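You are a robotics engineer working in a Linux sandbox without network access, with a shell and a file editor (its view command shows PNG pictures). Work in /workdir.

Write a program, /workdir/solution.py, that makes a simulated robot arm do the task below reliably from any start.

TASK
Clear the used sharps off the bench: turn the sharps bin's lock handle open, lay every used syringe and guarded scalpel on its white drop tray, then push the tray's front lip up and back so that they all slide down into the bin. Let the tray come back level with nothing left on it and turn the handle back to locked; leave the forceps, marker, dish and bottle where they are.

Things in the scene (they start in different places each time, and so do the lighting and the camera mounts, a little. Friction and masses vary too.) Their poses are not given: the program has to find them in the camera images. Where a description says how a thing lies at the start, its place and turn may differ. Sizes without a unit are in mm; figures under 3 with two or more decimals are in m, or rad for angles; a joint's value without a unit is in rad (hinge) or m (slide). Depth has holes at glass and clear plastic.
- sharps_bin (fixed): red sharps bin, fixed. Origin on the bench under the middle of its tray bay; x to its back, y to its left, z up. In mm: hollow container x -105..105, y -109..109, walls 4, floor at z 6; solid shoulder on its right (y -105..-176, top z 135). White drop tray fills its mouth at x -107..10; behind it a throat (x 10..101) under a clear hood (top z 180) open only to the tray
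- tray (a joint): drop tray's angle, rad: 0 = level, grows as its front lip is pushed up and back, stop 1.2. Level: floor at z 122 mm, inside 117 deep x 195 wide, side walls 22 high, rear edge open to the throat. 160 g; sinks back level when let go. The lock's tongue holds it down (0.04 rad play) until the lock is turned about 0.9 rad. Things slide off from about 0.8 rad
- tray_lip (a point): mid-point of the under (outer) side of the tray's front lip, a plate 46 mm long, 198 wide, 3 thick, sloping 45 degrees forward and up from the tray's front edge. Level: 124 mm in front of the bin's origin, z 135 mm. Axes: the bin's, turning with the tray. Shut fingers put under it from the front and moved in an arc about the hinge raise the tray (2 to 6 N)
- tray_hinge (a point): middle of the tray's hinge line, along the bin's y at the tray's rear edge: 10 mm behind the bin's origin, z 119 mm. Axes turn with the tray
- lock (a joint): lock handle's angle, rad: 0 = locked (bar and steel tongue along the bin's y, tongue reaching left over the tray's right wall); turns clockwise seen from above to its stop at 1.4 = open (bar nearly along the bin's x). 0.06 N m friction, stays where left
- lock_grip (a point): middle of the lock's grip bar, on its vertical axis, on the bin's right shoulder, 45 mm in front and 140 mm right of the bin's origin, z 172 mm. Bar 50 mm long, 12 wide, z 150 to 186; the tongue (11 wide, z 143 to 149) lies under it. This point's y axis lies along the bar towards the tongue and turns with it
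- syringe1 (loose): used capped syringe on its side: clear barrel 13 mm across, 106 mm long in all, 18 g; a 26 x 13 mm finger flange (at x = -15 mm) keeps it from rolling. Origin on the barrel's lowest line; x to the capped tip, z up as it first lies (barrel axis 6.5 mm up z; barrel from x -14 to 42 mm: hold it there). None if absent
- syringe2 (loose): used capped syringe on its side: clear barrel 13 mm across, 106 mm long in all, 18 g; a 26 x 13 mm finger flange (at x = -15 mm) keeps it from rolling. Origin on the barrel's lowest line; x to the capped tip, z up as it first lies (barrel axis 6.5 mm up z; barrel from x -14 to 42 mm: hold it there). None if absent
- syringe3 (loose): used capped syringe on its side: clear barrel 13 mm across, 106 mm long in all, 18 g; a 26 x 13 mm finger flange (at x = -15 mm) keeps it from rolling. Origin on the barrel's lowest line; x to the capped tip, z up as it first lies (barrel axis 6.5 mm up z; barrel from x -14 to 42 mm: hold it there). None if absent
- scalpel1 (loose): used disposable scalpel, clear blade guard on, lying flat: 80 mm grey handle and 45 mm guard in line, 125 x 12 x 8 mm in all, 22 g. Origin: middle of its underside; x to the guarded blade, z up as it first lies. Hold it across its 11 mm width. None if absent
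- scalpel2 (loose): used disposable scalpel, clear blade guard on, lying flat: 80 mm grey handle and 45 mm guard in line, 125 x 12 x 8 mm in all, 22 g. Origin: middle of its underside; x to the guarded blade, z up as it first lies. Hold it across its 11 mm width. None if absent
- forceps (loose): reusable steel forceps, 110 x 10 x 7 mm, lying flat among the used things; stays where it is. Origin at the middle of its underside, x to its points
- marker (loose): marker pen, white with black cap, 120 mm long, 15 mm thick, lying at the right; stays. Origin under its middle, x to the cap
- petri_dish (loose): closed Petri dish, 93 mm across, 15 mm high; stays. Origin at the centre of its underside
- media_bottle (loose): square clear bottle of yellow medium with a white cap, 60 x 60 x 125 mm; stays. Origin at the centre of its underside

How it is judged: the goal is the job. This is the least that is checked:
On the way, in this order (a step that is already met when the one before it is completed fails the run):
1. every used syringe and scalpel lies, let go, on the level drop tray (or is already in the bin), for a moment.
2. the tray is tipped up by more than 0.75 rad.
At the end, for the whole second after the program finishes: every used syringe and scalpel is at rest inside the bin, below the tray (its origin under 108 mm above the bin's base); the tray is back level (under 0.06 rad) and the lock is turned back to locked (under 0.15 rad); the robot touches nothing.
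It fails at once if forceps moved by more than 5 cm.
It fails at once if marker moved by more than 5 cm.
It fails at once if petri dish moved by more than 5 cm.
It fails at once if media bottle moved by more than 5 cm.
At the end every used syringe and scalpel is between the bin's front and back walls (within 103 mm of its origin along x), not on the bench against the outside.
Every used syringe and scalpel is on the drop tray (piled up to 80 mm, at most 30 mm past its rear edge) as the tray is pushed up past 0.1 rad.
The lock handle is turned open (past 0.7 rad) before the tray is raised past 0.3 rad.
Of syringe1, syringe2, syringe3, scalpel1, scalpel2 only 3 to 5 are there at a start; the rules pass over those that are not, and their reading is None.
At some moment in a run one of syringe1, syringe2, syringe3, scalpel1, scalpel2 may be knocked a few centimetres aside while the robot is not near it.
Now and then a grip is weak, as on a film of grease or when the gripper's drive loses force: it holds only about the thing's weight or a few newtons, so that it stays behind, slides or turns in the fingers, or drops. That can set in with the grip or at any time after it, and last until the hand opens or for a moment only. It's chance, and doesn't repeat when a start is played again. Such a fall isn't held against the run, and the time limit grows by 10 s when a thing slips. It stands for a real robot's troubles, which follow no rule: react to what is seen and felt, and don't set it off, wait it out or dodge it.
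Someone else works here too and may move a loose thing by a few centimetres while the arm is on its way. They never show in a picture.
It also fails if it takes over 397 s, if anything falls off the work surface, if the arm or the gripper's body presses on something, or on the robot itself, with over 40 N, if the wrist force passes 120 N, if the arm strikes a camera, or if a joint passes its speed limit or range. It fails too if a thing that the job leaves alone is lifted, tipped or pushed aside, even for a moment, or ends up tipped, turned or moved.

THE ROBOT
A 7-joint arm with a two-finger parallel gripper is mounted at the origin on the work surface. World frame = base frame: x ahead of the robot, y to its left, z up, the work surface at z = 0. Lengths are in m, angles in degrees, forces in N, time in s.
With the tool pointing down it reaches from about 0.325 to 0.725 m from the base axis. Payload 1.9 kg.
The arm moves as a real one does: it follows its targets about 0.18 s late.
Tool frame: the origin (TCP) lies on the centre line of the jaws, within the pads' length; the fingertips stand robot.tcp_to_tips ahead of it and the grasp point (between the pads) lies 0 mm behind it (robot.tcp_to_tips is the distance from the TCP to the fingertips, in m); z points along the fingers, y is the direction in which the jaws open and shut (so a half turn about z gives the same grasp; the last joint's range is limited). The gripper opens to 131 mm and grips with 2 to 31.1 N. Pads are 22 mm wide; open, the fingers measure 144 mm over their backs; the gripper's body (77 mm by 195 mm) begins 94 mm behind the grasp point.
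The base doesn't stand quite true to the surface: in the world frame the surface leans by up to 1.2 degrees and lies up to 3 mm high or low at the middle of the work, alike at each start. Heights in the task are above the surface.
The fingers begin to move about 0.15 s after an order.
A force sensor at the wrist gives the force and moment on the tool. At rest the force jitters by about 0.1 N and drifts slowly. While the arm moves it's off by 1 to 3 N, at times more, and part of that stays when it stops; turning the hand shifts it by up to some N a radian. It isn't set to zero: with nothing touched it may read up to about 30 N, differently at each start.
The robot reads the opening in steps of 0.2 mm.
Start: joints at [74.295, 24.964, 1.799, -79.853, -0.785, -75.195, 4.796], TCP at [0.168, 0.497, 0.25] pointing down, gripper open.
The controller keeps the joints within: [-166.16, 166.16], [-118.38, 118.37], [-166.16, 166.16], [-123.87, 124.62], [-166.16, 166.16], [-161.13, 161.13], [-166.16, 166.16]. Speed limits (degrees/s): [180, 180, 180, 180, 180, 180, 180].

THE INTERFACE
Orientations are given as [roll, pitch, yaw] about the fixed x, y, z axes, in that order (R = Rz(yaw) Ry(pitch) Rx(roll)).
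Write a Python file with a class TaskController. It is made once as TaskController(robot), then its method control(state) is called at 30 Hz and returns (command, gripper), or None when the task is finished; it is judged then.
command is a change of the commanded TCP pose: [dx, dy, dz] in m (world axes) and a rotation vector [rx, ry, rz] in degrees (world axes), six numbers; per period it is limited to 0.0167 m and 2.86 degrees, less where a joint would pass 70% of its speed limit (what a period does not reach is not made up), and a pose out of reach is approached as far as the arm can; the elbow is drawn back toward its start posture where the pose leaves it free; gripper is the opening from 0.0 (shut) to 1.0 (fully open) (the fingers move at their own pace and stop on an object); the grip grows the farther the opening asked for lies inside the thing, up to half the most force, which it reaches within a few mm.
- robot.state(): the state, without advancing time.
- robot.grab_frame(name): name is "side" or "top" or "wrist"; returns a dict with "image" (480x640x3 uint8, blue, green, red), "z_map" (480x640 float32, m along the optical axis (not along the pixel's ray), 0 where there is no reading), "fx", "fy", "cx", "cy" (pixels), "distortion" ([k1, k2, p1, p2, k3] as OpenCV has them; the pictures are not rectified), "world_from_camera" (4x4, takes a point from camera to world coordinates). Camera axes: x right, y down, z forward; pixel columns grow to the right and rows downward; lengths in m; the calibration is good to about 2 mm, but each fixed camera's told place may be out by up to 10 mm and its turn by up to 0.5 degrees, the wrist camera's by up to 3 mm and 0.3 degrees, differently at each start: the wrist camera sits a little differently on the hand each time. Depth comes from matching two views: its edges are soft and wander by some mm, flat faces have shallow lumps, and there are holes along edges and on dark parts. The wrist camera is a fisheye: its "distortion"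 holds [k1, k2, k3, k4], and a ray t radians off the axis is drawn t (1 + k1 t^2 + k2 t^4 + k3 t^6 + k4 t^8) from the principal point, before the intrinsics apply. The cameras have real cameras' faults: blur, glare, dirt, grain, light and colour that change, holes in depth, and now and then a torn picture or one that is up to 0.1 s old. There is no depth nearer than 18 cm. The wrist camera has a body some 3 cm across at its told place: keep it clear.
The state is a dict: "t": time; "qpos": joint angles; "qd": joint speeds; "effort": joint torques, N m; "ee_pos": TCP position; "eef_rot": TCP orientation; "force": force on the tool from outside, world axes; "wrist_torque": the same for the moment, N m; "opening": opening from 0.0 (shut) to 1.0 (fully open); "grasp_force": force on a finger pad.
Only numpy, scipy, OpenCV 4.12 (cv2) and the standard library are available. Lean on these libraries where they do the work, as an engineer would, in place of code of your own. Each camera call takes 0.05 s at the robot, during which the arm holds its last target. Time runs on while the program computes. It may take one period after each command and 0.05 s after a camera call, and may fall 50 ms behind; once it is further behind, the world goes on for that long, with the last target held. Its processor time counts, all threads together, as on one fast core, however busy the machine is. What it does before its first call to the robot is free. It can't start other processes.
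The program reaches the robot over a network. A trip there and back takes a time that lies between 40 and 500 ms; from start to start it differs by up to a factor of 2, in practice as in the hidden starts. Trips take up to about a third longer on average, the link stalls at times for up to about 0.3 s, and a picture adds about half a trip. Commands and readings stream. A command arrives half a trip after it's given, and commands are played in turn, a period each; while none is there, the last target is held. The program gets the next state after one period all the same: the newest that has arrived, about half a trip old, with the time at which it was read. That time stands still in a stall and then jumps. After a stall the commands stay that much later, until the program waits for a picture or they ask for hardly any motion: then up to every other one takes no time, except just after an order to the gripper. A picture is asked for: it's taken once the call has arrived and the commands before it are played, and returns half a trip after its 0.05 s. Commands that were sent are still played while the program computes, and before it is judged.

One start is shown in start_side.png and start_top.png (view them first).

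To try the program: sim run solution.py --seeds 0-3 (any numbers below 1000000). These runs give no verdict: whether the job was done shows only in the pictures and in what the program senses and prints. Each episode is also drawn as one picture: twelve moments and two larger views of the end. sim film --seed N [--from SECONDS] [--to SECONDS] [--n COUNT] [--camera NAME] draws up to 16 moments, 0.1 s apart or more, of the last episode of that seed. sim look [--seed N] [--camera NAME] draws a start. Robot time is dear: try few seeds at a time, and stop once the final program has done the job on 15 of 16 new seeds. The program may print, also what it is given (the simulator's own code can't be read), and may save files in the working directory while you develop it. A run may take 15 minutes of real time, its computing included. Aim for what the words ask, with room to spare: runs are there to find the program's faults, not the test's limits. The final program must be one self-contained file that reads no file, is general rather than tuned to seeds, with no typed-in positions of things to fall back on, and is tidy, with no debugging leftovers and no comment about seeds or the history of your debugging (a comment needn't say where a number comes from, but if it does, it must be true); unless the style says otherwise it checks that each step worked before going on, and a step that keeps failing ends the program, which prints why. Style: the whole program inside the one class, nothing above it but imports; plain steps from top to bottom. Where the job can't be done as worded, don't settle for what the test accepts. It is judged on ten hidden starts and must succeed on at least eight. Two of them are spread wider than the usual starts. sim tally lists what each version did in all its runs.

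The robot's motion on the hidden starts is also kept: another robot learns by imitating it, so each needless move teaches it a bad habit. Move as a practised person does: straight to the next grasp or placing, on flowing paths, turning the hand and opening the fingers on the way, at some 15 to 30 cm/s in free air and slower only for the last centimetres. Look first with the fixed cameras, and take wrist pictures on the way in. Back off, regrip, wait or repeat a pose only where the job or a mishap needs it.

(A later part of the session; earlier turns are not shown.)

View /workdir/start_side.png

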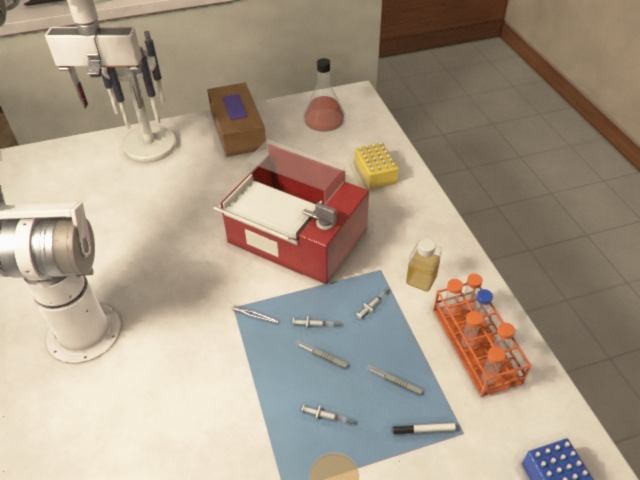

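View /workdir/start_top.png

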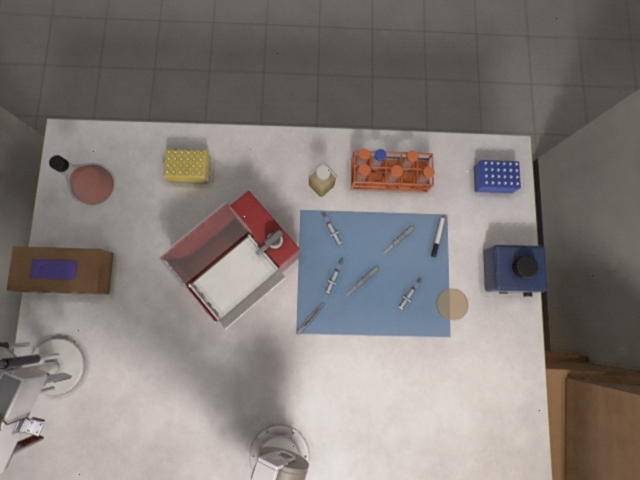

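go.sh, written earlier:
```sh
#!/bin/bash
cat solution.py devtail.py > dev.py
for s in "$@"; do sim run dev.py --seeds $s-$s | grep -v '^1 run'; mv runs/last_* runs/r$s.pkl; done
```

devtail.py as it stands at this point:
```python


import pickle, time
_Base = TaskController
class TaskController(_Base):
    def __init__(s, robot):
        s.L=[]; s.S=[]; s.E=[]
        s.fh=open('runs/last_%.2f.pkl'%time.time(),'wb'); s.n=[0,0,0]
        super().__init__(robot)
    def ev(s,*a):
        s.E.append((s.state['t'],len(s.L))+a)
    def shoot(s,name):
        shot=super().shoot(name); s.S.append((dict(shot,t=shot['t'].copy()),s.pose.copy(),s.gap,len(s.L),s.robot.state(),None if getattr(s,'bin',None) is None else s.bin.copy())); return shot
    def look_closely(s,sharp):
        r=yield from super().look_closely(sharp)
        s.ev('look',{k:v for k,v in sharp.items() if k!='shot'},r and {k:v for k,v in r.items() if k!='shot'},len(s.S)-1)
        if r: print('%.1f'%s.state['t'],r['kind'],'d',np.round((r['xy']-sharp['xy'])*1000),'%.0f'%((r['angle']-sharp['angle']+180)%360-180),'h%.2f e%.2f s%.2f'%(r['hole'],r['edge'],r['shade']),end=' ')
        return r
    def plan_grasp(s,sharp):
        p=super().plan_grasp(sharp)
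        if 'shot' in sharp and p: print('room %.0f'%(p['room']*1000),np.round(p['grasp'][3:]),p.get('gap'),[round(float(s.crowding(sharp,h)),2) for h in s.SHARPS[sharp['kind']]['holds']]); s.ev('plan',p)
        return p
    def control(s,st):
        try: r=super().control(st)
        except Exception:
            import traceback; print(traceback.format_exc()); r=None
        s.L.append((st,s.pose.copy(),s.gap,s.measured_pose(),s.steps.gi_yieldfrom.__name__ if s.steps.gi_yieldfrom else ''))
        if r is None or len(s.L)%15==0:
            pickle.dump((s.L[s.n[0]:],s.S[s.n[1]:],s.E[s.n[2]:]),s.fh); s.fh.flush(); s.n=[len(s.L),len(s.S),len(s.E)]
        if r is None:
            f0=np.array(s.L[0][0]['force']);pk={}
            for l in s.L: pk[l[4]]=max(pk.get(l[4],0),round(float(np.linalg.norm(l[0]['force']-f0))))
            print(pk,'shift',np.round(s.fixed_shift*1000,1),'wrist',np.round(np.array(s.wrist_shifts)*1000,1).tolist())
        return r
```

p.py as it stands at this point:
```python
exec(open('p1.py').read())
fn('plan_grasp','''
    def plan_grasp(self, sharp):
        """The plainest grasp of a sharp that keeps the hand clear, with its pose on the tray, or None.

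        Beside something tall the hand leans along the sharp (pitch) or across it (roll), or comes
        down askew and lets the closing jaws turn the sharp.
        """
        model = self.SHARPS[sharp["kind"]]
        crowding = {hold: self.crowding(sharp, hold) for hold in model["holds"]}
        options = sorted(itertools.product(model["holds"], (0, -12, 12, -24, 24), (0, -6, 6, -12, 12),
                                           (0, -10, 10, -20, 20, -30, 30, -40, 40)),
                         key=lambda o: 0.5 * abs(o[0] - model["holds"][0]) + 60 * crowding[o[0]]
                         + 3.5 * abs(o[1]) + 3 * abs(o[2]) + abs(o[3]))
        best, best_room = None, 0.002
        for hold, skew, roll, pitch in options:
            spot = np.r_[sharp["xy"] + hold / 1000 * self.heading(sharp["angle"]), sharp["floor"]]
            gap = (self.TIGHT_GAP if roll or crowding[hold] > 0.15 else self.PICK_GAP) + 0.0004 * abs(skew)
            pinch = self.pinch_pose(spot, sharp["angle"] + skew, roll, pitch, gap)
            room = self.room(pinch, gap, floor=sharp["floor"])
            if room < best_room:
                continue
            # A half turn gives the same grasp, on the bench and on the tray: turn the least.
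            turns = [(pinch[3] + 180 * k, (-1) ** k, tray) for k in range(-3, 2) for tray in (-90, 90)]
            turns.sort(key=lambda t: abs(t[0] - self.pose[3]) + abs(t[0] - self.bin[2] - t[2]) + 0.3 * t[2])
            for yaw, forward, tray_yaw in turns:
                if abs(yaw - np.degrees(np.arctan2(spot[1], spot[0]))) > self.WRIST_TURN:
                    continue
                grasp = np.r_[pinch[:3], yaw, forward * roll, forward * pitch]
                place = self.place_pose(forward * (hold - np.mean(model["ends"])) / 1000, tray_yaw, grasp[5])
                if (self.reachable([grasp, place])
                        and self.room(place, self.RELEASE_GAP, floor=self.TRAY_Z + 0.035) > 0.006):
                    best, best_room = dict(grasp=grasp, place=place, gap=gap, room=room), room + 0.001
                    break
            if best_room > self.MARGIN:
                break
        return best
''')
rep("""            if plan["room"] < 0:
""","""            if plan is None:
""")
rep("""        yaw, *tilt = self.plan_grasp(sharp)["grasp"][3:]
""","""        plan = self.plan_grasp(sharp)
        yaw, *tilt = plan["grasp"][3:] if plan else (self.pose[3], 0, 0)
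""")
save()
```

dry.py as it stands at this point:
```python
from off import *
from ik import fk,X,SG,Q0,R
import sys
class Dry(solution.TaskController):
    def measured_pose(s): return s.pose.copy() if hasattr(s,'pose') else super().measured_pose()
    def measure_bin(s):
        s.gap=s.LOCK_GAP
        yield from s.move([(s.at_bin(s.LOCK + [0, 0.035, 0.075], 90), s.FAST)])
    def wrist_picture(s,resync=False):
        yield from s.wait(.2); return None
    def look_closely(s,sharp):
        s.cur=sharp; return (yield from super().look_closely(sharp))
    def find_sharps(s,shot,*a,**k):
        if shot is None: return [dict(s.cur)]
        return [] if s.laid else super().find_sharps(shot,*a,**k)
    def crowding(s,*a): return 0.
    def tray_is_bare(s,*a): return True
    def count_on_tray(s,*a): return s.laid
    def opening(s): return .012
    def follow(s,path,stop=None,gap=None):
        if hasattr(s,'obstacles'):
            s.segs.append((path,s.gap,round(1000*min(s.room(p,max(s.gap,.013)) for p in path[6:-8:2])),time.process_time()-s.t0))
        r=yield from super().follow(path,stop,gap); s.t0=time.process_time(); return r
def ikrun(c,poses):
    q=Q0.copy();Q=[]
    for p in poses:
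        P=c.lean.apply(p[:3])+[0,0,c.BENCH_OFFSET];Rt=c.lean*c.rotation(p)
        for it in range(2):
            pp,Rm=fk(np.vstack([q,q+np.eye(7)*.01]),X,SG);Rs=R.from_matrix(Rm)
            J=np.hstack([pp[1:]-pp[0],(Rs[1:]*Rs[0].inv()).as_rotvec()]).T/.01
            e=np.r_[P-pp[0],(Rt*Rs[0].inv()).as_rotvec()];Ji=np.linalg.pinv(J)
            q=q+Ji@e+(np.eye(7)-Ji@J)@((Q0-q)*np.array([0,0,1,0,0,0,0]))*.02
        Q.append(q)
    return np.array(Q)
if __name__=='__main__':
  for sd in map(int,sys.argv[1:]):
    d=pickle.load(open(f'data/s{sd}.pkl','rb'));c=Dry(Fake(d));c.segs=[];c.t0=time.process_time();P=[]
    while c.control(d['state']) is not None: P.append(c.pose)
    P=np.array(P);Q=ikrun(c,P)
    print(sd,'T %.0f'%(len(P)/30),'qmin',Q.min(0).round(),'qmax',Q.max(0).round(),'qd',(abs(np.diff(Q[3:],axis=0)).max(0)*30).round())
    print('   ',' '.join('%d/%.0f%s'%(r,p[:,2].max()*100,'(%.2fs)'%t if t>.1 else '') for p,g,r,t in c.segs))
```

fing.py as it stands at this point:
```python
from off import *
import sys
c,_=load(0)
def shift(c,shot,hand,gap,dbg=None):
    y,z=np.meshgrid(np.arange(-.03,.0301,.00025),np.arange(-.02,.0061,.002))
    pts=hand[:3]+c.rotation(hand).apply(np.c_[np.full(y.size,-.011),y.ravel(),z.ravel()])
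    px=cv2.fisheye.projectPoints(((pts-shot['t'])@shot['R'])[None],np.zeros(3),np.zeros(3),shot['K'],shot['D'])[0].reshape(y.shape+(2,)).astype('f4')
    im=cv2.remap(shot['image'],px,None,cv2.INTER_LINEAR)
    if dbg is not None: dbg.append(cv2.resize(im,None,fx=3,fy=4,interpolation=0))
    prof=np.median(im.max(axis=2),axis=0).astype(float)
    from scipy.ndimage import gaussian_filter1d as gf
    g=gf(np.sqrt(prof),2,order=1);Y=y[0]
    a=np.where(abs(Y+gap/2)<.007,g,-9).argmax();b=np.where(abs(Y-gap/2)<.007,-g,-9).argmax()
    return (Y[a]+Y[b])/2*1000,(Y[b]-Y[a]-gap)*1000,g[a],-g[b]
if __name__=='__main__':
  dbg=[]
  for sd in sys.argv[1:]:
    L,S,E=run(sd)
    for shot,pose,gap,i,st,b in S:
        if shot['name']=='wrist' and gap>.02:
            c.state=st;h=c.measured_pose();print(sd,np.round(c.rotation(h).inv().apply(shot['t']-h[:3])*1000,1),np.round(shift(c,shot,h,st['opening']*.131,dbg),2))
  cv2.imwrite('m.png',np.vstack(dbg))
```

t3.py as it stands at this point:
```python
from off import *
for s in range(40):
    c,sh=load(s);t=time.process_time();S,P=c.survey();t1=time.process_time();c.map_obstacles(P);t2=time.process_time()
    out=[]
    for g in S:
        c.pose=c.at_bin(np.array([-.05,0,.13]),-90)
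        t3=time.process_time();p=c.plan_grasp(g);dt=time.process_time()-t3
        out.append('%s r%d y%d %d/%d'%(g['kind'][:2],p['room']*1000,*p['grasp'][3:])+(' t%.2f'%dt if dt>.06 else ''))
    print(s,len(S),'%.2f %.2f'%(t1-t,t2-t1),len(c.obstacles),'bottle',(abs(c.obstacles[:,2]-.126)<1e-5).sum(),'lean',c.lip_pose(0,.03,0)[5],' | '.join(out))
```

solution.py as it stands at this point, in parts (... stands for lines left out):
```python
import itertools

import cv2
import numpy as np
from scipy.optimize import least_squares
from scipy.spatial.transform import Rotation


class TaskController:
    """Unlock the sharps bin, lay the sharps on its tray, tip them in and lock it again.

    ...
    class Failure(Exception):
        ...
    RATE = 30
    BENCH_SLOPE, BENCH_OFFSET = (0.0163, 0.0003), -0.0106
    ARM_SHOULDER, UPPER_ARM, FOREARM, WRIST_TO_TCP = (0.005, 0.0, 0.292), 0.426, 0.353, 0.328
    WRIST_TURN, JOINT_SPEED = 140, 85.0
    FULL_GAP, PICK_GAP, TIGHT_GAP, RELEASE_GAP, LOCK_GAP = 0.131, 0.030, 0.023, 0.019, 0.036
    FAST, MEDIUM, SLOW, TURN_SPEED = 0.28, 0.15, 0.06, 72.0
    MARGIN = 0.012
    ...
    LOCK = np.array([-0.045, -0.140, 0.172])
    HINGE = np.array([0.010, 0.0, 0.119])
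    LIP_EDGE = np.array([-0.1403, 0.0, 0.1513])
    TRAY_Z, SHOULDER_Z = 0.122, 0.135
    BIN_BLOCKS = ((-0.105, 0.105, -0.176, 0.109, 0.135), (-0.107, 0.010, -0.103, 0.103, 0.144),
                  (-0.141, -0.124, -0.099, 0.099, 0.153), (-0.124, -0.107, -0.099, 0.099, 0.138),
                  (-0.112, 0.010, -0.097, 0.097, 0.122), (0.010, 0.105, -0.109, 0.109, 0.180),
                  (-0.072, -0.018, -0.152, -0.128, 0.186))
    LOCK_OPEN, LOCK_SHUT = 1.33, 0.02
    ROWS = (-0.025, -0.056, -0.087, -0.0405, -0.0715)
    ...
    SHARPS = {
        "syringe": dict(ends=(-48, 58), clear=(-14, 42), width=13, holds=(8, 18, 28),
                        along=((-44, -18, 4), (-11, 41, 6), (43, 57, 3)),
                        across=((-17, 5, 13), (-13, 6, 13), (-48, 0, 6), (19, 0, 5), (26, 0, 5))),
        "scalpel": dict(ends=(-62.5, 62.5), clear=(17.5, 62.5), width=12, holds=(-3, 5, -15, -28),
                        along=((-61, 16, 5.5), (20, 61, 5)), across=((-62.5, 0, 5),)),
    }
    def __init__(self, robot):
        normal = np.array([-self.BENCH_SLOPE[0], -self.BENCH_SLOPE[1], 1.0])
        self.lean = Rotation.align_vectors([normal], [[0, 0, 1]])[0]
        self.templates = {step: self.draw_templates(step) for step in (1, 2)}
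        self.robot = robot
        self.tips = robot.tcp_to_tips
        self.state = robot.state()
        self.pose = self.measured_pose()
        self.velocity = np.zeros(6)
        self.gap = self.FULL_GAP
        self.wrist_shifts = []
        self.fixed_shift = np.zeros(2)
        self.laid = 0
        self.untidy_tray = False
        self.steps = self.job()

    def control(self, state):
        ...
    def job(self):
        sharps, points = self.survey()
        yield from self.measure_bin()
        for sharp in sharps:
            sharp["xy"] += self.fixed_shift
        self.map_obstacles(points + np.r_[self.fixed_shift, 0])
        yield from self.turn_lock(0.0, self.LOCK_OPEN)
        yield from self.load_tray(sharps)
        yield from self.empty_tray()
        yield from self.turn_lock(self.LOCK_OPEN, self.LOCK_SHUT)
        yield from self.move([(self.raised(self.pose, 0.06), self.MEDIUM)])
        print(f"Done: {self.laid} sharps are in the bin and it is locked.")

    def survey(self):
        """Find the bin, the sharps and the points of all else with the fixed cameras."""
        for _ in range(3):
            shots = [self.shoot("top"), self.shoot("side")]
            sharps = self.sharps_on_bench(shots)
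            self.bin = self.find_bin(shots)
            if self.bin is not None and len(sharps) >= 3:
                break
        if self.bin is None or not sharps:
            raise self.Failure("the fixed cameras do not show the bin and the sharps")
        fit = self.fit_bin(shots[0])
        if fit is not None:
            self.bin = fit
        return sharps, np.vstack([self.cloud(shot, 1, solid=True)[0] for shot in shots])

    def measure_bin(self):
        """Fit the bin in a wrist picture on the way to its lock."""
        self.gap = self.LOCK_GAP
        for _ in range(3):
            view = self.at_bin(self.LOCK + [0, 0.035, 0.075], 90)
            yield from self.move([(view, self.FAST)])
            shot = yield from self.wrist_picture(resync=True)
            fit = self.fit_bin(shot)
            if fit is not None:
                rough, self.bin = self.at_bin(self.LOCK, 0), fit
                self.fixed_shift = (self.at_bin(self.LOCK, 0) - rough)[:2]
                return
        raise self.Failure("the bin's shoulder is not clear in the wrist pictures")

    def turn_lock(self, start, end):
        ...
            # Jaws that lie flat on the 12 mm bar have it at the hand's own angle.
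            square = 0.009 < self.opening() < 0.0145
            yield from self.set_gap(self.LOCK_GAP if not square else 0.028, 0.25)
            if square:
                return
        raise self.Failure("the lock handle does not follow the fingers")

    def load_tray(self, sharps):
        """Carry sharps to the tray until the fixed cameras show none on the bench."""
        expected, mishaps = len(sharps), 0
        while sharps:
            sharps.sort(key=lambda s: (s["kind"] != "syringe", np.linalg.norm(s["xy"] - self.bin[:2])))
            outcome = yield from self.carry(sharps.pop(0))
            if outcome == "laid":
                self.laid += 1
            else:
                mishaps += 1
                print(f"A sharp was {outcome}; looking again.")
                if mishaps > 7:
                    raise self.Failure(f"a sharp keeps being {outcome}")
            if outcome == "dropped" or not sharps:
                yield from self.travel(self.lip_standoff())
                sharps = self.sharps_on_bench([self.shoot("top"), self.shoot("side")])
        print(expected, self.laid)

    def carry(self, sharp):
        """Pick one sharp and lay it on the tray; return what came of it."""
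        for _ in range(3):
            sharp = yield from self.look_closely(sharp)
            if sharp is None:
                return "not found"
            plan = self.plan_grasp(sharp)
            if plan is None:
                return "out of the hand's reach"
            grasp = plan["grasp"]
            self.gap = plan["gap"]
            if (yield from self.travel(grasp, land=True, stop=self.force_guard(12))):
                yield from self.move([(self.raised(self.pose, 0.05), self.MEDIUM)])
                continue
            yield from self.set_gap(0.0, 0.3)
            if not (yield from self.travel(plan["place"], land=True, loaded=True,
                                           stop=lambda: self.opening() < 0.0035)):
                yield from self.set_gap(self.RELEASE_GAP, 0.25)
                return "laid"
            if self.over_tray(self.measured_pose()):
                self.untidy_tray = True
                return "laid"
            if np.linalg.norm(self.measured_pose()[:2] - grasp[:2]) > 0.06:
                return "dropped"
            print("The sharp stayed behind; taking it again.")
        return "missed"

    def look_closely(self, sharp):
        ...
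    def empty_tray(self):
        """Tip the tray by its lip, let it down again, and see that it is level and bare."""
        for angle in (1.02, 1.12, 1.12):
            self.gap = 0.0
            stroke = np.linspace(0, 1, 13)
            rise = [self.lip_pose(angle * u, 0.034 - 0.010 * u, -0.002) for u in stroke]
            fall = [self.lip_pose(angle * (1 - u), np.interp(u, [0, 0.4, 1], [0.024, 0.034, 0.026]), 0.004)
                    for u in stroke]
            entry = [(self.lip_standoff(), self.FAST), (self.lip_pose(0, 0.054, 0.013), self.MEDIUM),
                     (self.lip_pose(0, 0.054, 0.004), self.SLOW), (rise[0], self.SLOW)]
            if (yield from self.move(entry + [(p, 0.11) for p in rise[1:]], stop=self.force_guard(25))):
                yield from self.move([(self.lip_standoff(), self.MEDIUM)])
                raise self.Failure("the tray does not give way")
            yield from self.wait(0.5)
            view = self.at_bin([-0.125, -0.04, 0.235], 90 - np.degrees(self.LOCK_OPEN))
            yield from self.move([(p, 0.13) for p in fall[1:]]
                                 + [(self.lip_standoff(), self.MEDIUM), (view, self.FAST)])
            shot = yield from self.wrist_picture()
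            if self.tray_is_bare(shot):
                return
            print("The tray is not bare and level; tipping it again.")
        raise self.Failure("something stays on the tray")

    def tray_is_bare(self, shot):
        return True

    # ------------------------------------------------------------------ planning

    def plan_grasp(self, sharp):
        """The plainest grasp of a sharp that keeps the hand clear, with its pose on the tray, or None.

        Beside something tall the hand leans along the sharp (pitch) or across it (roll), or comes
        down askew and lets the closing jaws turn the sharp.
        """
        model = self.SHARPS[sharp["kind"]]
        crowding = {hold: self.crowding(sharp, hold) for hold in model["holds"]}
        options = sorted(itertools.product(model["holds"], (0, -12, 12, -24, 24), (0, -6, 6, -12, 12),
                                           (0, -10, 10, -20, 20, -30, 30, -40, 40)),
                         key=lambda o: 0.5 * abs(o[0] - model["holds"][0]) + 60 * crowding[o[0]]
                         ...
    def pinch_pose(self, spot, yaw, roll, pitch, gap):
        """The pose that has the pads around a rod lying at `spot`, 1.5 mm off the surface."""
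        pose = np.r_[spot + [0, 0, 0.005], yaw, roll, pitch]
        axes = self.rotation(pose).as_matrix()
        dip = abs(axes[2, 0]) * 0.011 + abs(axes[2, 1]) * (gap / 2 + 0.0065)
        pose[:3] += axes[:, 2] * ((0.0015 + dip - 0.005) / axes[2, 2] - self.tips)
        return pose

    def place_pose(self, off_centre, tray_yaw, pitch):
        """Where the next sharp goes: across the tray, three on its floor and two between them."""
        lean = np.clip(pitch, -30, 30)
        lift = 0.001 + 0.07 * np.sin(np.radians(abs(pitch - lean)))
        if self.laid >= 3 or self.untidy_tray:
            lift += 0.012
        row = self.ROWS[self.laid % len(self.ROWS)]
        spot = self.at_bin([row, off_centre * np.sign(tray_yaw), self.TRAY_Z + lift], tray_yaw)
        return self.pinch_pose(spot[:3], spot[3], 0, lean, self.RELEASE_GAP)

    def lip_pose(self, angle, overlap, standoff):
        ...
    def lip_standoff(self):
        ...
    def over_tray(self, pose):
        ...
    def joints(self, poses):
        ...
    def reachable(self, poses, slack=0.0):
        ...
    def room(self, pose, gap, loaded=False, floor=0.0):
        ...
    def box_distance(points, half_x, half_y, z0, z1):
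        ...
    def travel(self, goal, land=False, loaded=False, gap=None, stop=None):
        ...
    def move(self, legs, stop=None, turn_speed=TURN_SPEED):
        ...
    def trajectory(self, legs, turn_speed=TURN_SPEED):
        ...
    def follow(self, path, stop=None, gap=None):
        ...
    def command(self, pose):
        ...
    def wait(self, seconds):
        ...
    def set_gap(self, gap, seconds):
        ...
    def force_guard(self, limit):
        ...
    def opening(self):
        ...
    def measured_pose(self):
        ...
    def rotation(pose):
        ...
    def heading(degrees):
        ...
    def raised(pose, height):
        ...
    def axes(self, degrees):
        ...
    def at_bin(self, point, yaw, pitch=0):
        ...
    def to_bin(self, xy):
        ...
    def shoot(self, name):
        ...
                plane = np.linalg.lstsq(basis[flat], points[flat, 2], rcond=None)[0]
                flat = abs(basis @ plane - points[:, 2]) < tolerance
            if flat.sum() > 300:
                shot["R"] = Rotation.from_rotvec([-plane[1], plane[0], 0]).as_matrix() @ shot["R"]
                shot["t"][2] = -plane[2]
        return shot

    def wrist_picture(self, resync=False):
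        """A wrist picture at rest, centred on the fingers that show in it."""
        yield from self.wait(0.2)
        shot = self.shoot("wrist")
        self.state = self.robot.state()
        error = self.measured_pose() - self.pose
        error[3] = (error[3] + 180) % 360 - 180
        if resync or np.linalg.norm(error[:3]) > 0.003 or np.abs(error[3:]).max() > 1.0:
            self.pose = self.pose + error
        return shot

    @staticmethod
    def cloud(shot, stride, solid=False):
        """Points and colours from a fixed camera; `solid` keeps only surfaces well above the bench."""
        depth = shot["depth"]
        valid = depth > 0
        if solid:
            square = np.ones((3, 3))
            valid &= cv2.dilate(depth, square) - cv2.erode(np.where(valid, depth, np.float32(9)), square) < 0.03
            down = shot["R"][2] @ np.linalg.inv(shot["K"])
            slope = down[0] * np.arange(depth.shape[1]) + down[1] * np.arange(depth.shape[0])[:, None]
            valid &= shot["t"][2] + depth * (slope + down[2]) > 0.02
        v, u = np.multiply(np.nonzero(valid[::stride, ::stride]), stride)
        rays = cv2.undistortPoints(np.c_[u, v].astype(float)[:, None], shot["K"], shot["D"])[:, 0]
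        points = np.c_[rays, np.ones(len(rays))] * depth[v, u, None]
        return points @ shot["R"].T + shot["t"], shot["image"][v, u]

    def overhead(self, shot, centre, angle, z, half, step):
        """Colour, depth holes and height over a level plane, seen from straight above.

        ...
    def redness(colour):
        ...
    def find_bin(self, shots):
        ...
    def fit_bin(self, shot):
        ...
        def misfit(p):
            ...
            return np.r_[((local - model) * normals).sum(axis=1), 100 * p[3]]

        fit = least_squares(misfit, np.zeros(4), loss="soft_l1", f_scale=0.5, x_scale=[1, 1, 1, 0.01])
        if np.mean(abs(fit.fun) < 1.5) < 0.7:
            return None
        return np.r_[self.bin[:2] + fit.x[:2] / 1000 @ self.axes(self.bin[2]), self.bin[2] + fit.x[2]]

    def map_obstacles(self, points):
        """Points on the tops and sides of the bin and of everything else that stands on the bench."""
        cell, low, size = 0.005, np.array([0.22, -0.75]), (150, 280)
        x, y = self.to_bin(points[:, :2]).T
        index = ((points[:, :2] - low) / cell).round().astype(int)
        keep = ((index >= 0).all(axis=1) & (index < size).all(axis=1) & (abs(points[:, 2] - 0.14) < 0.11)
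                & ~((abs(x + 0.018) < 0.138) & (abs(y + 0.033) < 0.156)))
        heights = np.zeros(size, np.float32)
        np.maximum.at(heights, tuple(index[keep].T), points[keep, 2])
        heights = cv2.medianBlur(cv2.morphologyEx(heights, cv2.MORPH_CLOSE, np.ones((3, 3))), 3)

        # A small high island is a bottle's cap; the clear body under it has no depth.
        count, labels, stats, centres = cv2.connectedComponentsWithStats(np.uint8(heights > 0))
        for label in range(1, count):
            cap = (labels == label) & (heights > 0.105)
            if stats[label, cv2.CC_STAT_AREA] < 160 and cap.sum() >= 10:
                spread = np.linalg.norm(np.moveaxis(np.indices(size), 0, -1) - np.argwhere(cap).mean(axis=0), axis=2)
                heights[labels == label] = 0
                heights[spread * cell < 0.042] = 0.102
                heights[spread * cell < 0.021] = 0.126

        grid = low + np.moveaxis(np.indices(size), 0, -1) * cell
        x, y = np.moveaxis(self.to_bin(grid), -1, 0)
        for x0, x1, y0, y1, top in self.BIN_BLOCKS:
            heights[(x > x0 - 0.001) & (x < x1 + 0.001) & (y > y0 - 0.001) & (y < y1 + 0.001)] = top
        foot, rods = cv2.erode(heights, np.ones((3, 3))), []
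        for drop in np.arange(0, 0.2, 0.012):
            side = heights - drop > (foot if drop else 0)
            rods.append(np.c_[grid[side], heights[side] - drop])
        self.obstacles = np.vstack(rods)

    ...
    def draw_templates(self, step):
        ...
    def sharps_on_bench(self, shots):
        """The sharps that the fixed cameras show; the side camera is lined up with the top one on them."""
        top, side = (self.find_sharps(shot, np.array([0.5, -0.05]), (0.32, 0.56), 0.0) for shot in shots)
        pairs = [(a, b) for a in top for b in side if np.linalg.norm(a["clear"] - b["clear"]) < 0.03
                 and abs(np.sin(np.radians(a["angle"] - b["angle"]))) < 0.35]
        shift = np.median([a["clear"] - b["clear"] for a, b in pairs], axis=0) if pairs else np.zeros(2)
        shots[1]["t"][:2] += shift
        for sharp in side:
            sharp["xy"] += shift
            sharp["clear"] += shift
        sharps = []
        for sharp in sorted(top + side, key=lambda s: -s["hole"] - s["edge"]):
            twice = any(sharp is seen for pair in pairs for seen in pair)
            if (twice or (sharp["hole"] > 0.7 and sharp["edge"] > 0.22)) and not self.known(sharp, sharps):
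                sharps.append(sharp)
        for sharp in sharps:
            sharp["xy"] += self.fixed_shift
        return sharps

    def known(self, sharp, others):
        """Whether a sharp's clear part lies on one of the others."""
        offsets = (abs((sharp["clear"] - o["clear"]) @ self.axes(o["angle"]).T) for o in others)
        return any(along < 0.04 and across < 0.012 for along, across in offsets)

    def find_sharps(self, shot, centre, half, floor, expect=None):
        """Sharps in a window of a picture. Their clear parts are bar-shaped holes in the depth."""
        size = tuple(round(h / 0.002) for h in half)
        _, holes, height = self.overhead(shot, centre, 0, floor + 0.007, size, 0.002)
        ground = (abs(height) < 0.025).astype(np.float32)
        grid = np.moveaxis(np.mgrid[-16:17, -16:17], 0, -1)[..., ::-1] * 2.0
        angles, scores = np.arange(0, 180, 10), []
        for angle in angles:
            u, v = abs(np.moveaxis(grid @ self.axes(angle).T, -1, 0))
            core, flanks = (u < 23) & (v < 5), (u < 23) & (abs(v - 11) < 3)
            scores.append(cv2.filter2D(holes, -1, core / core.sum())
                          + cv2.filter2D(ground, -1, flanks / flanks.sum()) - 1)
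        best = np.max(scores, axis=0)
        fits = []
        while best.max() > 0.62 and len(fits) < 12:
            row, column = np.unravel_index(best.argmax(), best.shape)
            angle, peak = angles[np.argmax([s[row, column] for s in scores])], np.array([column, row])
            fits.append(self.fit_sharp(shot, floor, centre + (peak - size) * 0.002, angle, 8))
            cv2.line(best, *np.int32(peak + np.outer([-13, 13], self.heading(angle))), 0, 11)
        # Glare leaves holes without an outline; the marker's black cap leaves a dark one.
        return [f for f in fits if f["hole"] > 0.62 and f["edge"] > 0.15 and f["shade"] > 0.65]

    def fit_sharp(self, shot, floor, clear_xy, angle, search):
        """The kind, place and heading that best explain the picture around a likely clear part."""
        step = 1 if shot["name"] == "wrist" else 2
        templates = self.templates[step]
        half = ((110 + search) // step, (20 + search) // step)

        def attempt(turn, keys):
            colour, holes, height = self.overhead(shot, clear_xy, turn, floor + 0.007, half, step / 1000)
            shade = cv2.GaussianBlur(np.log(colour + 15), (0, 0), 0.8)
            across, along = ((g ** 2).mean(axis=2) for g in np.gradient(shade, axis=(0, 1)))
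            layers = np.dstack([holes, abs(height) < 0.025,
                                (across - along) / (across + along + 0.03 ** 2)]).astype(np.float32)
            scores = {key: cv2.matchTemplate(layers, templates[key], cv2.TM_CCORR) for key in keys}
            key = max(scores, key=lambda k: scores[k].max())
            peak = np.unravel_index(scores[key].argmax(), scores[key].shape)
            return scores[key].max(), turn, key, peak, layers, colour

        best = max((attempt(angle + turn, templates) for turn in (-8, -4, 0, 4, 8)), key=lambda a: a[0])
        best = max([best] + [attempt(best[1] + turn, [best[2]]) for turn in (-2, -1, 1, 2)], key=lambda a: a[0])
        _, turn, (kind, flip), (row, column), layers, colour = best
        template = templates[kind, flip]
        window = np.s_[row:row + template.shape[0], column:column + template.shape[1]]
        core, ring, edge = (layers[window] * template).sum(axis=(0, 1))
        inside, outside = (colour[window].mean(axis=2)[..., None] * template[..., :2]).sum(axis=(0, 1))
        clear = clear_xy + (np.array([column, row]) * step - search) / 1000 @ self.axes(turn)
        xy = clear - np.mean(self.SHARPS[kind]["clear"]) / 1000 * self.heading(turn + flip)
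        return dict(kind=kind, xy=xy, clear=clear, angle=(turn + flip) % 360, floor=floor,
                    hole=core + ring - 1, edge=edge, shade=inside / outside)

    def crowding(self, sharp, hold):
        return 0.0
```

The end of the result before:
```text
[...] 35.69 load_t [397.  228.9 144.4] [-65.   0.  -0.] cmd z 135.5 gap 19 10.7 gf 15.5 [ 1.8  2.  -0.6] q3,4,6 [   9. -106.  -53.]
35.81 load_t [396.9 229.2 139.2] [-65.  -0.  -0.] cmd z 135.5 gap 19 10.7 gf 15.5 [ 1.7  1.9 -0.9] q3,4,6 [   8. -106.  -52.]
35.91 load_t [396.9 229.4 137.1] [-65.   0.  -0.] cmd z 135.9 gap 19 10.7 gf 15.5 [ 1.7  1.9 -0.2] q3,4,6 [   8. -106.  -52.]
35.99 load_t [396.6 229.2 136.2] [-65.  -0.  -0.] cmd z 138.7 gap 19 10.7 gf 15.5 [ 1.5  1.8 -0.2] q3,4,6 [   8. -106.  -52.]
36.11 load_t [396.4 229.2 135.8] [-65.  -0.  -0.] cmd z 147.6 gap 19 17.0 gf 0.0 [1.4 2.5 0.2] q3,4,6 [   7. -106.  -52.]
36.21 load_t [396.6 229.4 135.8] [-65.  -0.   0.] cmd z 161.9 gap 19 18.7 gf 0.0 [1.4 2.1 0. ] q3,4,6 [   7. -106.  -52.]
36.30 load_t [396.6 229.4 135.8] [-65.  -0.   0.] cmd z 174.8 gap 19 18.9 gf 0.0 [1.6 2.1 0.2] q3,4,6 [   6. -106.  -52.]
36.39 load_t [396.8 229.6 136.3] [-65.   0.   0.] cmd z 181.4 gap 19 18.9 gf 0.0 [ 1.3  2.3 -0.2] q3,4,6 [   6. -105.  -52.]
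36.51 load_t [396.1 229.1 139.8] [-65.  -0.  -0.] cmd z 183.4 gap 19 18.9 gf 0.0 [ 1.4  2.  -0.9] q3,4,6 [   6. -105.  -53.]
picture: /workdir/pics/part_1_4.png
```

```bash
cd /workdir; cat > p.py <<'E'
exec(open('p1.py').read())
rep("        self.fixed_shift = np.zeros(2)\n","        self.fixed_shifts = []\n")
rep("""        sharps, points = self.survey()
        yield from self.measure_bin()
        for sharp in sharps:
            sharp["xy"] += self.fixed_shift
        self.map_obstacles(points + np.r_[self.fixed_shift, 0])
""","""        sharps = self.survey()
        yield from self.measure_bin()
""")
rep("""        fit = self.fit_bin(shots[0])
        if fit is not None:
            self.bin = fit
        return sharps, np.vstack([self.cloud(shot, 1, solid=True)[0] for shot in shots])
""","""        self.clutter = np.vstack([self.cloud(shot, 1, solid=True)[0] for shot in shots])
        return sharps
""")
rep("""                rough, self.bin = self.at_bin(self.LOCK, 0), fit
                self.fixed_shift = (self.at_bin(self.LOCK, 0) - rough)[:2]
""","""                self.bin = fit
                self.map_obstacles()
""")
rep("def map_obstacles(self, points):","def map_obstacles(self):")
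rep("""        cell, low, size = 0.005, np.array([0.22, -0.75]), (150, 280)
""","""        cell, low, size = 0.005, np.array([0.22, -0.75]), (150, 280)
        points = self.clutter + np.r_[np.median(self.fixed_shifts or [[0, 0]], axis=0), 0]
""")
rep("""        for sharp in sharps:
            sharp["xy"] += self.fixed_shift
        return sharps
""","""        return sharps
""")
fn('load_tray','''
    def load_tray(self, sharps):
        """Carry sharps to the tray until the fixed cameras show none on the bench."""
        expected, misses = len(sharps), 0
        while sharps:
            sharps.sort(key=lambda s: (s["kind"] != "syringe", np.linalg.norm(s["xy"] - self.bin[:2])))
            trouble = yield from self.carry(sharps.pop(0), sharps)
            if trouble:
                misses += 1
                if misses > 5:
                    raise self.Failure(f"a sharp is still on the bench: {trouble}")
                print(f"Leaving a sharp for later: {trouble}.")
            if not sharps:
                yield from self.travel(self.lip_standoff(), gap=0.0)
                cameras = ("top", "side") if misses or self.loose_on_tray else ("side",)
                sharps = self.sharps_on_bench([self.shoot(name) for name in cameras])
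        if self.laid < expected:
            print(f"Only {self.laid} of the {expected} sharps first seen are known to be on the tray.")
''')
fn('carry','''
    def carry(self, sharp, others):
        """Pick one sharp, again if it slips, and lay it on the tray; return the trouble, if any."""
        for _ in range(4):
            sharp = yield from self.look_closely(sharp, others)
            if sharp is None:
                return "it is not where it was expected"
            plan = self.plan_grasp(sharp)
            if plan is None:
                return "there is no room for the hand"
            self.gap = plan["gap"]
            if (yield from self.travel(plan["grasp"], land=True, stop=self.force_guard(15))):
                print("The fingers met something on the way down; looking again.")
                yield from self.move([(self.raised(self.pose, 0.04), self.MEDIUM)])
                continue
            yield from self.set_gap(0.0, 0.3)
            self.lost_at = None
            if not (yield from self.travel(plan["place"], land=True, loaded=True, stop=self.grip_lost)):
                yield from self.set_gap(self.RELEASE_GAP, 0.2)
                self.laid += 1
                return None
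            x, y = self.to_bin(self.lost_at)
            if -0.125 < x < 0.01 and abs(y) < 0.085:
                print("The sharp slipped out over the tray.")
                self.laid += 1
                self.loose_on_tray = True
                return None
            print("The sharp slipped out; taking it again.")
            if np.linalg.norm(self.lost_at - plan["grasp"][:2]) > 0.02:
                sharp = dict(kind=sharp["kind"], xy=self.lost_at, angle=None)
            sharp.pop("shot", None)
        return "it keeps slipping"

    def grip_lost(self):
        if self.opening() < 0.0035:
            self.lost_at = self.measured_pose()[:2]
        return self.lost_at is not None
''')
fn('look_closely','''
    def look_closely(self, sharp, others):
        """Go to a spot on the way in to a sharp and find it in a wrist picture, or return None."""
        plan = sharp["angle"] is not None and self.plan_grasp(sharp)
        yaw, *tilt = plan["grasp"][3:] if plan else (self.pose[3], 0, 0)
        # The sharp's clear part has to show ahead of the fingers, which cast a shadow in depth.
        back = max(0.025, 0.035 + (sharp["xy"] - sharp["clear"]) @ self.heading(yaw)) if plan else 0.03
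        for heights in ((0.12, 0.16, 0.21), (0.21, 0.25)) if plan else ((0.21, 0.25),) * 2:
            views = [np.r_[sharp["xy"] - offset * self.heading(yaw), z, yaw, *lean]
                     for lean in ((0, 0), tilt) for offset in (back, back / 2, 0) for z in heights]
            view = next((v for v in views if self.reachable(v) and self.room(v, self.PICK_GAP) > 0.025), None)
            if view is None:
                continue
            yield from self.travel(view, gap=self.PICK_GAP)
            shot = yield from self.wrist_picture()
            found = self.find_sharps(shot, sharp["xy"], (0.13, 0.13) if plan else (0.2, 0.2))
            found = [s for s in found if not self.known(s, others)]
            if plan and not any(self.known(s, [sharp]) for s in found):
                # Glare can drown the hole in depth; the outline alone may confirm the sharp.
                outline = self.fit_sharp(shot, sharp["clear"], sharp["angle"], 18, holes_count=False)
                if outline["kind"] == sharp["kind"] and outline["edge"] > 0.4 and outline["core"] > 0.7:
                    found.append(outline)
            if found:
                best = min(found, key=lambda s: np.linalg.norm(s["xy"] - sharp["xy"])
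                           + 0.06 * (s["kind"] != sharp["kind"]))
                if sharp.get("by_fixed") and np.linalg.norm(best["clear"] - sharp["clear"]) < 0.02:
                    self.fixed_shifts.append(best["clear"] - sharp["clear"])
                    self.map_obstacles()
                return dict(best, shot=shot)
            back += 0.03
        return None
''')
fn('over_tray','@@@')
s=s.replace('@@@\n\n','')
s=s.replace('untidy_tray','loose_on_tray')
rep("        self.loose_on_tray = False\n","        self.loose_on_tray = False\n        self.lost_at = None\n")
rep('''spot = np.r_[sharp["xy"] + hold / 1000 * self.heading(sharp["angle"]), sharp["floor"]]''','''spot = np.r_[sharp["xy"] + hold / 1000 * self.heading(sharp["angle"]), 0]''')
rep('''self.room(pinch, gap, floor=sharp["floor"])''','self.room(pinch, gap)')
rep("1.5 mm off the surface","1 mm off the surface");rep("(0.0015 + dip","(0.001 + dip")
rep("lift = 0.001 + 0.07","lift = 0.0015 + 0.07")
rep("def find_sharps(self, shot, centre, half, floor, expect=None):","def find_sharps(self, shot, centre, half):")
rep("self.overhead(shot, centre, 0, floor + 0.007, size, 0.002)","self.overhead(shot, centre, 0, 0.007, size, 0.002)")
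rep("self.fit_sharp(shot, floor, centre +","self.fit_sharp(shot, centre +")
rep("def fit_sharp(self, shot, floor, clear_xy, angle, search):","def fit_sharp(self, shot, clear_xy, angle, search, holes_count=True):")
rep("turn, floor + 0.007, half","turn, 0.007, half")
rep("""            scores = {key: cv2.matchTemplate(layers, templates""","""            used = layers * np.float32([holes_count, holes_count, 1])
            scores = {key: cv2.matchTemplate(used, templates""")
rep("""angle=(turn + flip) % 360, floor=floor,
                    hole=""","""angle=(turn + flip) % 360, by_fixed=step > 1,
                    core=core, hole=""")
rep("""        top, side = (self.find_sharps(shot, np.array([0.5, -0.05]), (0.32, 0.56), 0.0) for shot in shots)
""","""        found = {shot["name"]: self.find_sharps(shot, np.array([0.52, -0.05]), (0.3, 0.54)) for shot in shots}
        top, side = found.get("top", []), found["side"]
""")
rep("""shots[1]["t"][:2] += shift""","""shots[-1]["t"][:2] += shift""")
rep("""        return any(along < 0.04 and across < 0.012 for""","""        return any(along < 0.035 and across < 0.015 for""")
fn('crowding','''
    def crowding(self, sharp, hold):
        """The share of the fingers' landing places that something low takes up in the wrist picture."""
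        if "shot" not in sharp:
            return 0.0
        spot = sharp["xy"] + hold / 1000 * self.heading(sharp["angle"])
        colour, holes, _ = self.overhead(sharp["shot"], spot, sharp["angle"], 0.005, (40, 50), 0.001)
        taken = np.maximum(self.ridges(colour) > 0.35, holes)[:, 27:54]
        return max(taken[23:37].mean(), taken[64:78].mean())

    @staticmethod
    def ridges(colour):
        """How much darker or brighter than their surroundings narrow things are, in log units."""
        shade = cv2.GaussianBlur(np.log(colour.mean(axis=2) + 15), (0, 0), 1.0)
        return abs(shade - np.log(cv2.medianBlur(np.uint8(colour.mean(axis=2)), 31) + 15.0))
''')
fn('wrist_picture','''
    def wrist_picture(self, resync=False):
        """A wrist picture at rest. The fingers that show in it tell how far aside the camera sits."""
        yield from self.wait(0.2)
        shot = self.shoot("wrist")
        self.state = self.robot.state()
        hand = self.measured_pose()
        error = hand - self.pose
        error[3] = (error[3] + 180) % 360 - 180
        if resync or np.linalg.norm(error[:3]) > 0.004 or np.abs(error[3:]).max() > 1.5:
            self.pose = self.pose + error

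        y, z = np.meshgrid(np.arange(-0.03, 0.03, 0.00025), np.arange(-0.02, 0.007, 0.002))
        pads = hand[:3] + self.rotation(hand).apply(np.c_[np.full(y.size, -0.011), y.ravel(), z.ravel()])
        pixels = cv2.fisheye.projectPoints((pads - shot["t"])[None] @ shot["R"], np.zeros(3), np.zeros(3),
                                           shot["K"], shot["D"])[0]
        strip = cv2.remap(shot["image"], np.float32(pixels.reshape(*y.shape, 2)), None, cv2.INTER_LINEAR)
        rise = gaussian_filter1d(np.sqrt(np.median(strip.max(axis=2), axis=0)), 2, order=1)
        left, right = (y[0, np.argmax(np.where(abs(y[0] + side * self.opening() / 2) < 0.006, side * rise, -1))]
                       for side in (1, -1))
        if self.opening() > 0.02 and abs(right - left - self.opening()) < 0.002:
            self.wrist_shifts.append((left + right) / 2)
        shot["t"] = shot["t"] - self.rotation(hand).apply([0, np.median(self.wrist_shifts or [0]), 0])
        return shot
''')
rep("from scipy.optimize","from scipy.ndimage import gaussian_filter1d\nfrom scipy.optimize")
fn('tray_is_bare','''
    def tray_is_bare(self, shot):
        """Whether the tray is level with no sharp outline on its floor."""
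        centre = self.at_bin([-0.048, 0, 0], 0)[:2]
        colour, holes, height = self.overhead(shot, centre, self.bin[2], self.TRAY_Z, (54, 86), 0.001)
        shade = cv2.GaussianBlur(np.log(colour.mean(axis=2) + 15), (0, 0), 1.0)
        outline = (np.hypot(*np.gradient(shade)) > 0.06) & (self.ridges(colour) > 0.1)
        front = height[:, :40][holes[:, :40] == 0]
        print('TRAY', outline.sum(), front.size, np.median(front))
        return outline.sum() < 400 and (front.size < 500 or np.median(front) < 0.009)
''')
rep("""            yield from self.move([(p, 0.13) for p in fall[1:]]
                                 + [(self.lip_standoff(), self.MEDIUM), (view, self.FAST)])
""","""            away = [(self.lip_pose(0, 0.024, 0.018), 0.1), (self.lip_standoff(), self.FAST), (view, self.FAST)]
            yield from self.move([(p, 0.13) for p in fall[1:]] + away)
""")
save()
s=open('devtail.py').read()
s=s.replace("look_closely(s,sharp)","look_closely(s,sharp,o)").replace("look_closely(sharp)","look_closely(sharp,o)").replace("s.fixed_shift*1000","np.array(s.fixed_shifts)*1000").replace("(r['angle']-sharp['angle']+180)","(r['angle']-(sharp['angle'] or 0)+180)").replace("np.round(np.array(s.fixed_shifts)*1000,1)","np.round(np.array(s.fixed_shifts)*1000).tolist()")
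s=s.replace("    def control(","""    def empty_tray(s):
        if TRAYPIC: s.tray_is_bare(s.shoot('wrist'))
        yield from super().empty_tray()
    def control(""").replace("_Base = ","TRAYPIC=True\n_Base = ")
open('devtail.py','w').write(s)
s=open('dry.py').read()
s=s.replace("look_closely(s,sharp)","look_closely(s,sharp,o)").replace("look_closely(sharp)","look_closely(sharp,o)").replace("s.FAST)])\n","s.FAST)]); s.map_obstacles()\n")
open('dry.py','w').write(s)
E
python3 p.py; sed -i 's/S,P=c.survey()/S=c.survey()/; s/map_obstacles(P)/map_obstacles()/' t3.py;  OMP_NUM_THREADS=1 python3 dry.py 15 12 36 | grep -v Done && ./go.sh 12 15 11
```

```text
15 T 47 qmin [ -24.   11.  -13. -115.   -9.  -86. -110.] qmax [ 74.  58.  13. -49.  23. -24.  92.] qd [50. 35. 31. 75. 45. 83. 83.]
    -11/25 -11/18 -11/21(0.14s) 10/12(0.14s) 5/20 7/21 50/12 7/20 8/20 16/12 7/20 6/22 16/21 17/22 15/19 -11/25 -10/25 -11/23 -11/18 -11/24
12 T 57 qmin [ -36.    5.  -19. -123.   -7.  -77. -111.] qmax [ 74.  59.  18. -56.  19. -35. 103.] qd [42. 34. 28. 53. 50. 54. 80.]
    -11/25 -11/18 -11/23 13/12 5/25 8/22 50/12 7/22 8/19 50/12 7/24 7/21 50/12 19/22 14/22 18/12 18/22 14/20 -10/25 -5/25 -11/23 -11/18 -11/24
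36 T 51 qmin [ -33.    4.  -11. -124.  -32.  -84. -108.] qmax [ 74.  61.  13. -45.   8. -29. 106.] qd [61. 34. 47. 67. 40. 74. 79.]
    -11/25 -11/18 -10/21 18/12 7/25 7/24 50/12 5/22 8/22 45/12 5/22 6/19 50/12 19/22 17/19 -11/25 -8/25 -10/23 -11/18 -11/24
seed 12: ran (66.48 s, 2.3 s of it while the program computed)
  peaks (forces smoothed over 0.04 s; joint_speed as a share of its limit): {'wrist_N': 8.39, 'joint_speed': 0.44}; upsets: ['syringe2 knocked at 14.6 s']
  printed:
    10.9 syringe d [ 6. -7.] 0 h0.92 e0.66 s1.18 room 13 [ 74.  -6. -10.] 0.023 [0.01, 0.01, 0.01]
    20.3 syringe d [76.  5.] 7 h0.73 e0.66 s1.31 room 16 [-53.   6.  -0.] 0.023 [0.16, 0.08, 0.2]
    29.2 syringe d [ 5. -1.] 0 h0.85 e0.66 s1.27 room 50 [-144.    0.    0.] 0.03 [0.0, 0.01, 0.01]
    37.2 scalpel d [9. 2.] 5 h0.85 e0.73 s1.09 room 50 [-44.  -0.  -0.] 0.03 [0.01, 0.0, 0.01, 0.01]
    45.0 scalpel d [ 9. -2.] -16 h0.89 e0.68 s1.17 room 11 [-48.   6.  -0.] 0.023 [0.0, 0.01, 0.0, 0.01]
    TRAY 4494 5662 0.001072825531216245
    TRAY 40 6801 0.0007201846872567628
    Done: 5 sharps are in the bin and it is locked.
    {'measure_bin': 3, 'turn_lock': 7, 'load_tray': 9, 'empty_tray': 3, 'move': 5, '': 0} shift [[6.0, -7.0], [5.0, -1.0], [6.0, -0.0], [16.0, 7.0]] wrist [-0.9, -0.5, 0.9, -1.4, -0.6]
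seed 12 drawn, picture: /workdir/pics/film_45_12.png
seed 15: stopped at 113.11 s: the program stopped with an error, or used up its computing time (113.11 s, 16.28 s of it while the program computed)
  peaks (forces smoothed over 0.04 s; joint_speed as a share of its limit): {'wrist_N': 10.96, 'joint_speed': 0.46}; upsets: ['scalpel1 knocked at 33.3 s']
  printed:
    Traceback (most recent call last):
      File "/workdir/dev.py", line 805, in control
        pickle.dump((s.L[s.n[0]:],s.S[s.n[1]:],s.E[s.n[2]:]),s.fh); s.fh.flush(); s.n=[len(s.L),len(s.S),len(s.E)]
        ~~~~~~~~~~~^^^^^^^^^^^^^^^^^^^^^^^^^^^^^^^^^^^^^^^^^^^^^^^
    OSError: [Errno 27] File too large
    11.7 syringe d [-7. -2.] -1 h0.78 e0.43 s0.88 room 18 [ 22.   6. -10.] 0.032600000000000004 [0.01, 0.0, 0.26]
    The sharp slipped out; taking it again.
    Leaving a sharp for later: it is not where it was expected.
    22.1 syringe d [-4. -2.] -1 h0.88 e0.70 s1.09 room 50 [-93.  -0.  -0.] 0.03 [0.01, 0.01, 0.01]
    30.3 scalpel d [-6. -2.] 0 h0.90 e0.70 s1.16 room 22 [17.  0.  0.] 0.03 [0.02, 0.01, 0.01, 0.01]
    37.9 scalpel d [ 65. -30.] -1 h0.77 e0.60 s1.02 room 13 [-97.  12.  10.] 0.023 [0.0, 0.0, 0.01, 0.01]
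    The sharp slipped out; taking it again.
    42.7 scalpel d [ 3. -1.] 5 h0.87 e0.48 s0.92 room 12 [-104.   12.   20.] 0.0278 [0.01, 0.02, 0.01, 0.01]
    The sharp slipped out; taking it again.
    47.6 scalpel d [ 2. -0.] 1 h0.88 e0.45 s0.93 room 11 [-103.   12.   20.] 0.0278 [0.01, 0.01, 0.01, 0.01]
    The sharp slipped out; taking it again.
    52.5 scalpel d [ 3. -1.] 1 h0.83 e0.46 s0.94 room 8 [-102.   12.   -0.] 0.0278 [0.0, 0.0, 0.01, 0.01]
    The sharp slipped out; taking it again.
    Leaving a sharp for later: it keeps slipping.
    Leaving a sharp for later: it is not where it was expected.
    Leaving a sharp for later: it is not where it was expected.
    79.1 scalpel d [-4. -1.] 3 h0.77 e0.40 s1.00 room 9 [ 62. -12. -20.] 0.032600000000000004 [0.53, 0.25, 0.93, 0.97]
    The sharp slipped out; taking it again.
    83.8 scalpel d [0. 0.] 0 h0.77 e0.42 s0.99 room 9 [ 62. -12. -20.] 0.032600000000000004 [0.37, 0.14, 0.82, 0.99]
    The sharp slipped out; taking it again.
    88.6 scalpel d [0. 0.] 0 h0.77 e0.40 s0.99 room 8 [ 62. -12. -20.] 0.032600000000000004 [0.37, 0.14, 0.8, 0.98]
    The sharp slipped out; taking it again.
    93.4 scalpel d [0. 0.] 0 h0.74 e0.48 s1.04 room 8 [ 62. -12. -20.] 0.032600000000000004 [0.17, 0.09, 0.25, 0.17]
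    The sharp slipped out; taking it again.
    Leaving a sharp for later: it keeps slipping.
    102.8 scalpel d [-2. -2.] 3 h0.62 e0.39 s1.04 room 9 [ 62. -12. -20.] 0.032600000000000004 [1.0, 1.0, 1.0, 1.0]
    The sharp slipped out; taking it again.
    107.6 scalpel d [ 0. -1.] 0 h0.76 e0.43 s0.98 room 9 [ 62. -12. -20.] 0.032600000000000004 [0.42, 0.17, 0.86, 0.98]
    The sharp slipped out; taking it again.
    112.3 scalpel d [0. 0.] 0 h0.75 e0.41 s0.99 room 9 [ 62. -12. -20.] 0.032600000000000004 [0.37, 0.13, 0.8, 1.0]
seed 15 drawn, picture: /workdir/pics/film_46_15.png
seed 11: ran (60.1 s, 1.91 s of it while the program computed)
  peaks (forces smoothed over 0.04 s; joint_speed as a share of its limit): {'wrist_N': 15.97, 'joint_speed': 0.44}; upsets: ['scalpel2 knocked at 24.9 s']
  printed:
    12.4 syringe d [5. 1.] 0 h0.91 e0.68 s1.22 room 50 [-78.  -0.  -0.] 0.03 [0.01, 0.01, 0.02]
    21.5 syringe d [4. 4.] 0 h0.92 e0.69 s1.22 room 50 [-97.   0.   0.] 0.03 [0.0, 0.05, 0.05]
    29.4 scalpel d [61. 11.] 0 h0.87 e0.65 s1.10 room 50 [-107.   -0.   -0.] 0.03 [0.01, 0.0, 0.01, 0.02]
    TRAY 3059 6053 -0.0017867834334813681
    TRAY 527 6900 -0.0013692472100466585
    The tray is not bare and level; tipping it again.
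    TRAY 530 6889 -0.0013298498240705546
    The tray is not bare and level; tipping it again.
    TRAY 520 6825 -0.0013857175700651455
    The tray is not bare and level; tipping it again.
    Stopped: something stays on the tray
    {'measure_bin': 3, 'turn_lock': 17, 'load_tray': 16, 'empty_tray': 5, '': 1} shift [[5.0, 1.0], [4.0, 4.0]] wrist [0.9, 0.4, 1.3, 1.3]
seed 11 drawn, picture: /workdir/pics/film_47_11.png
```

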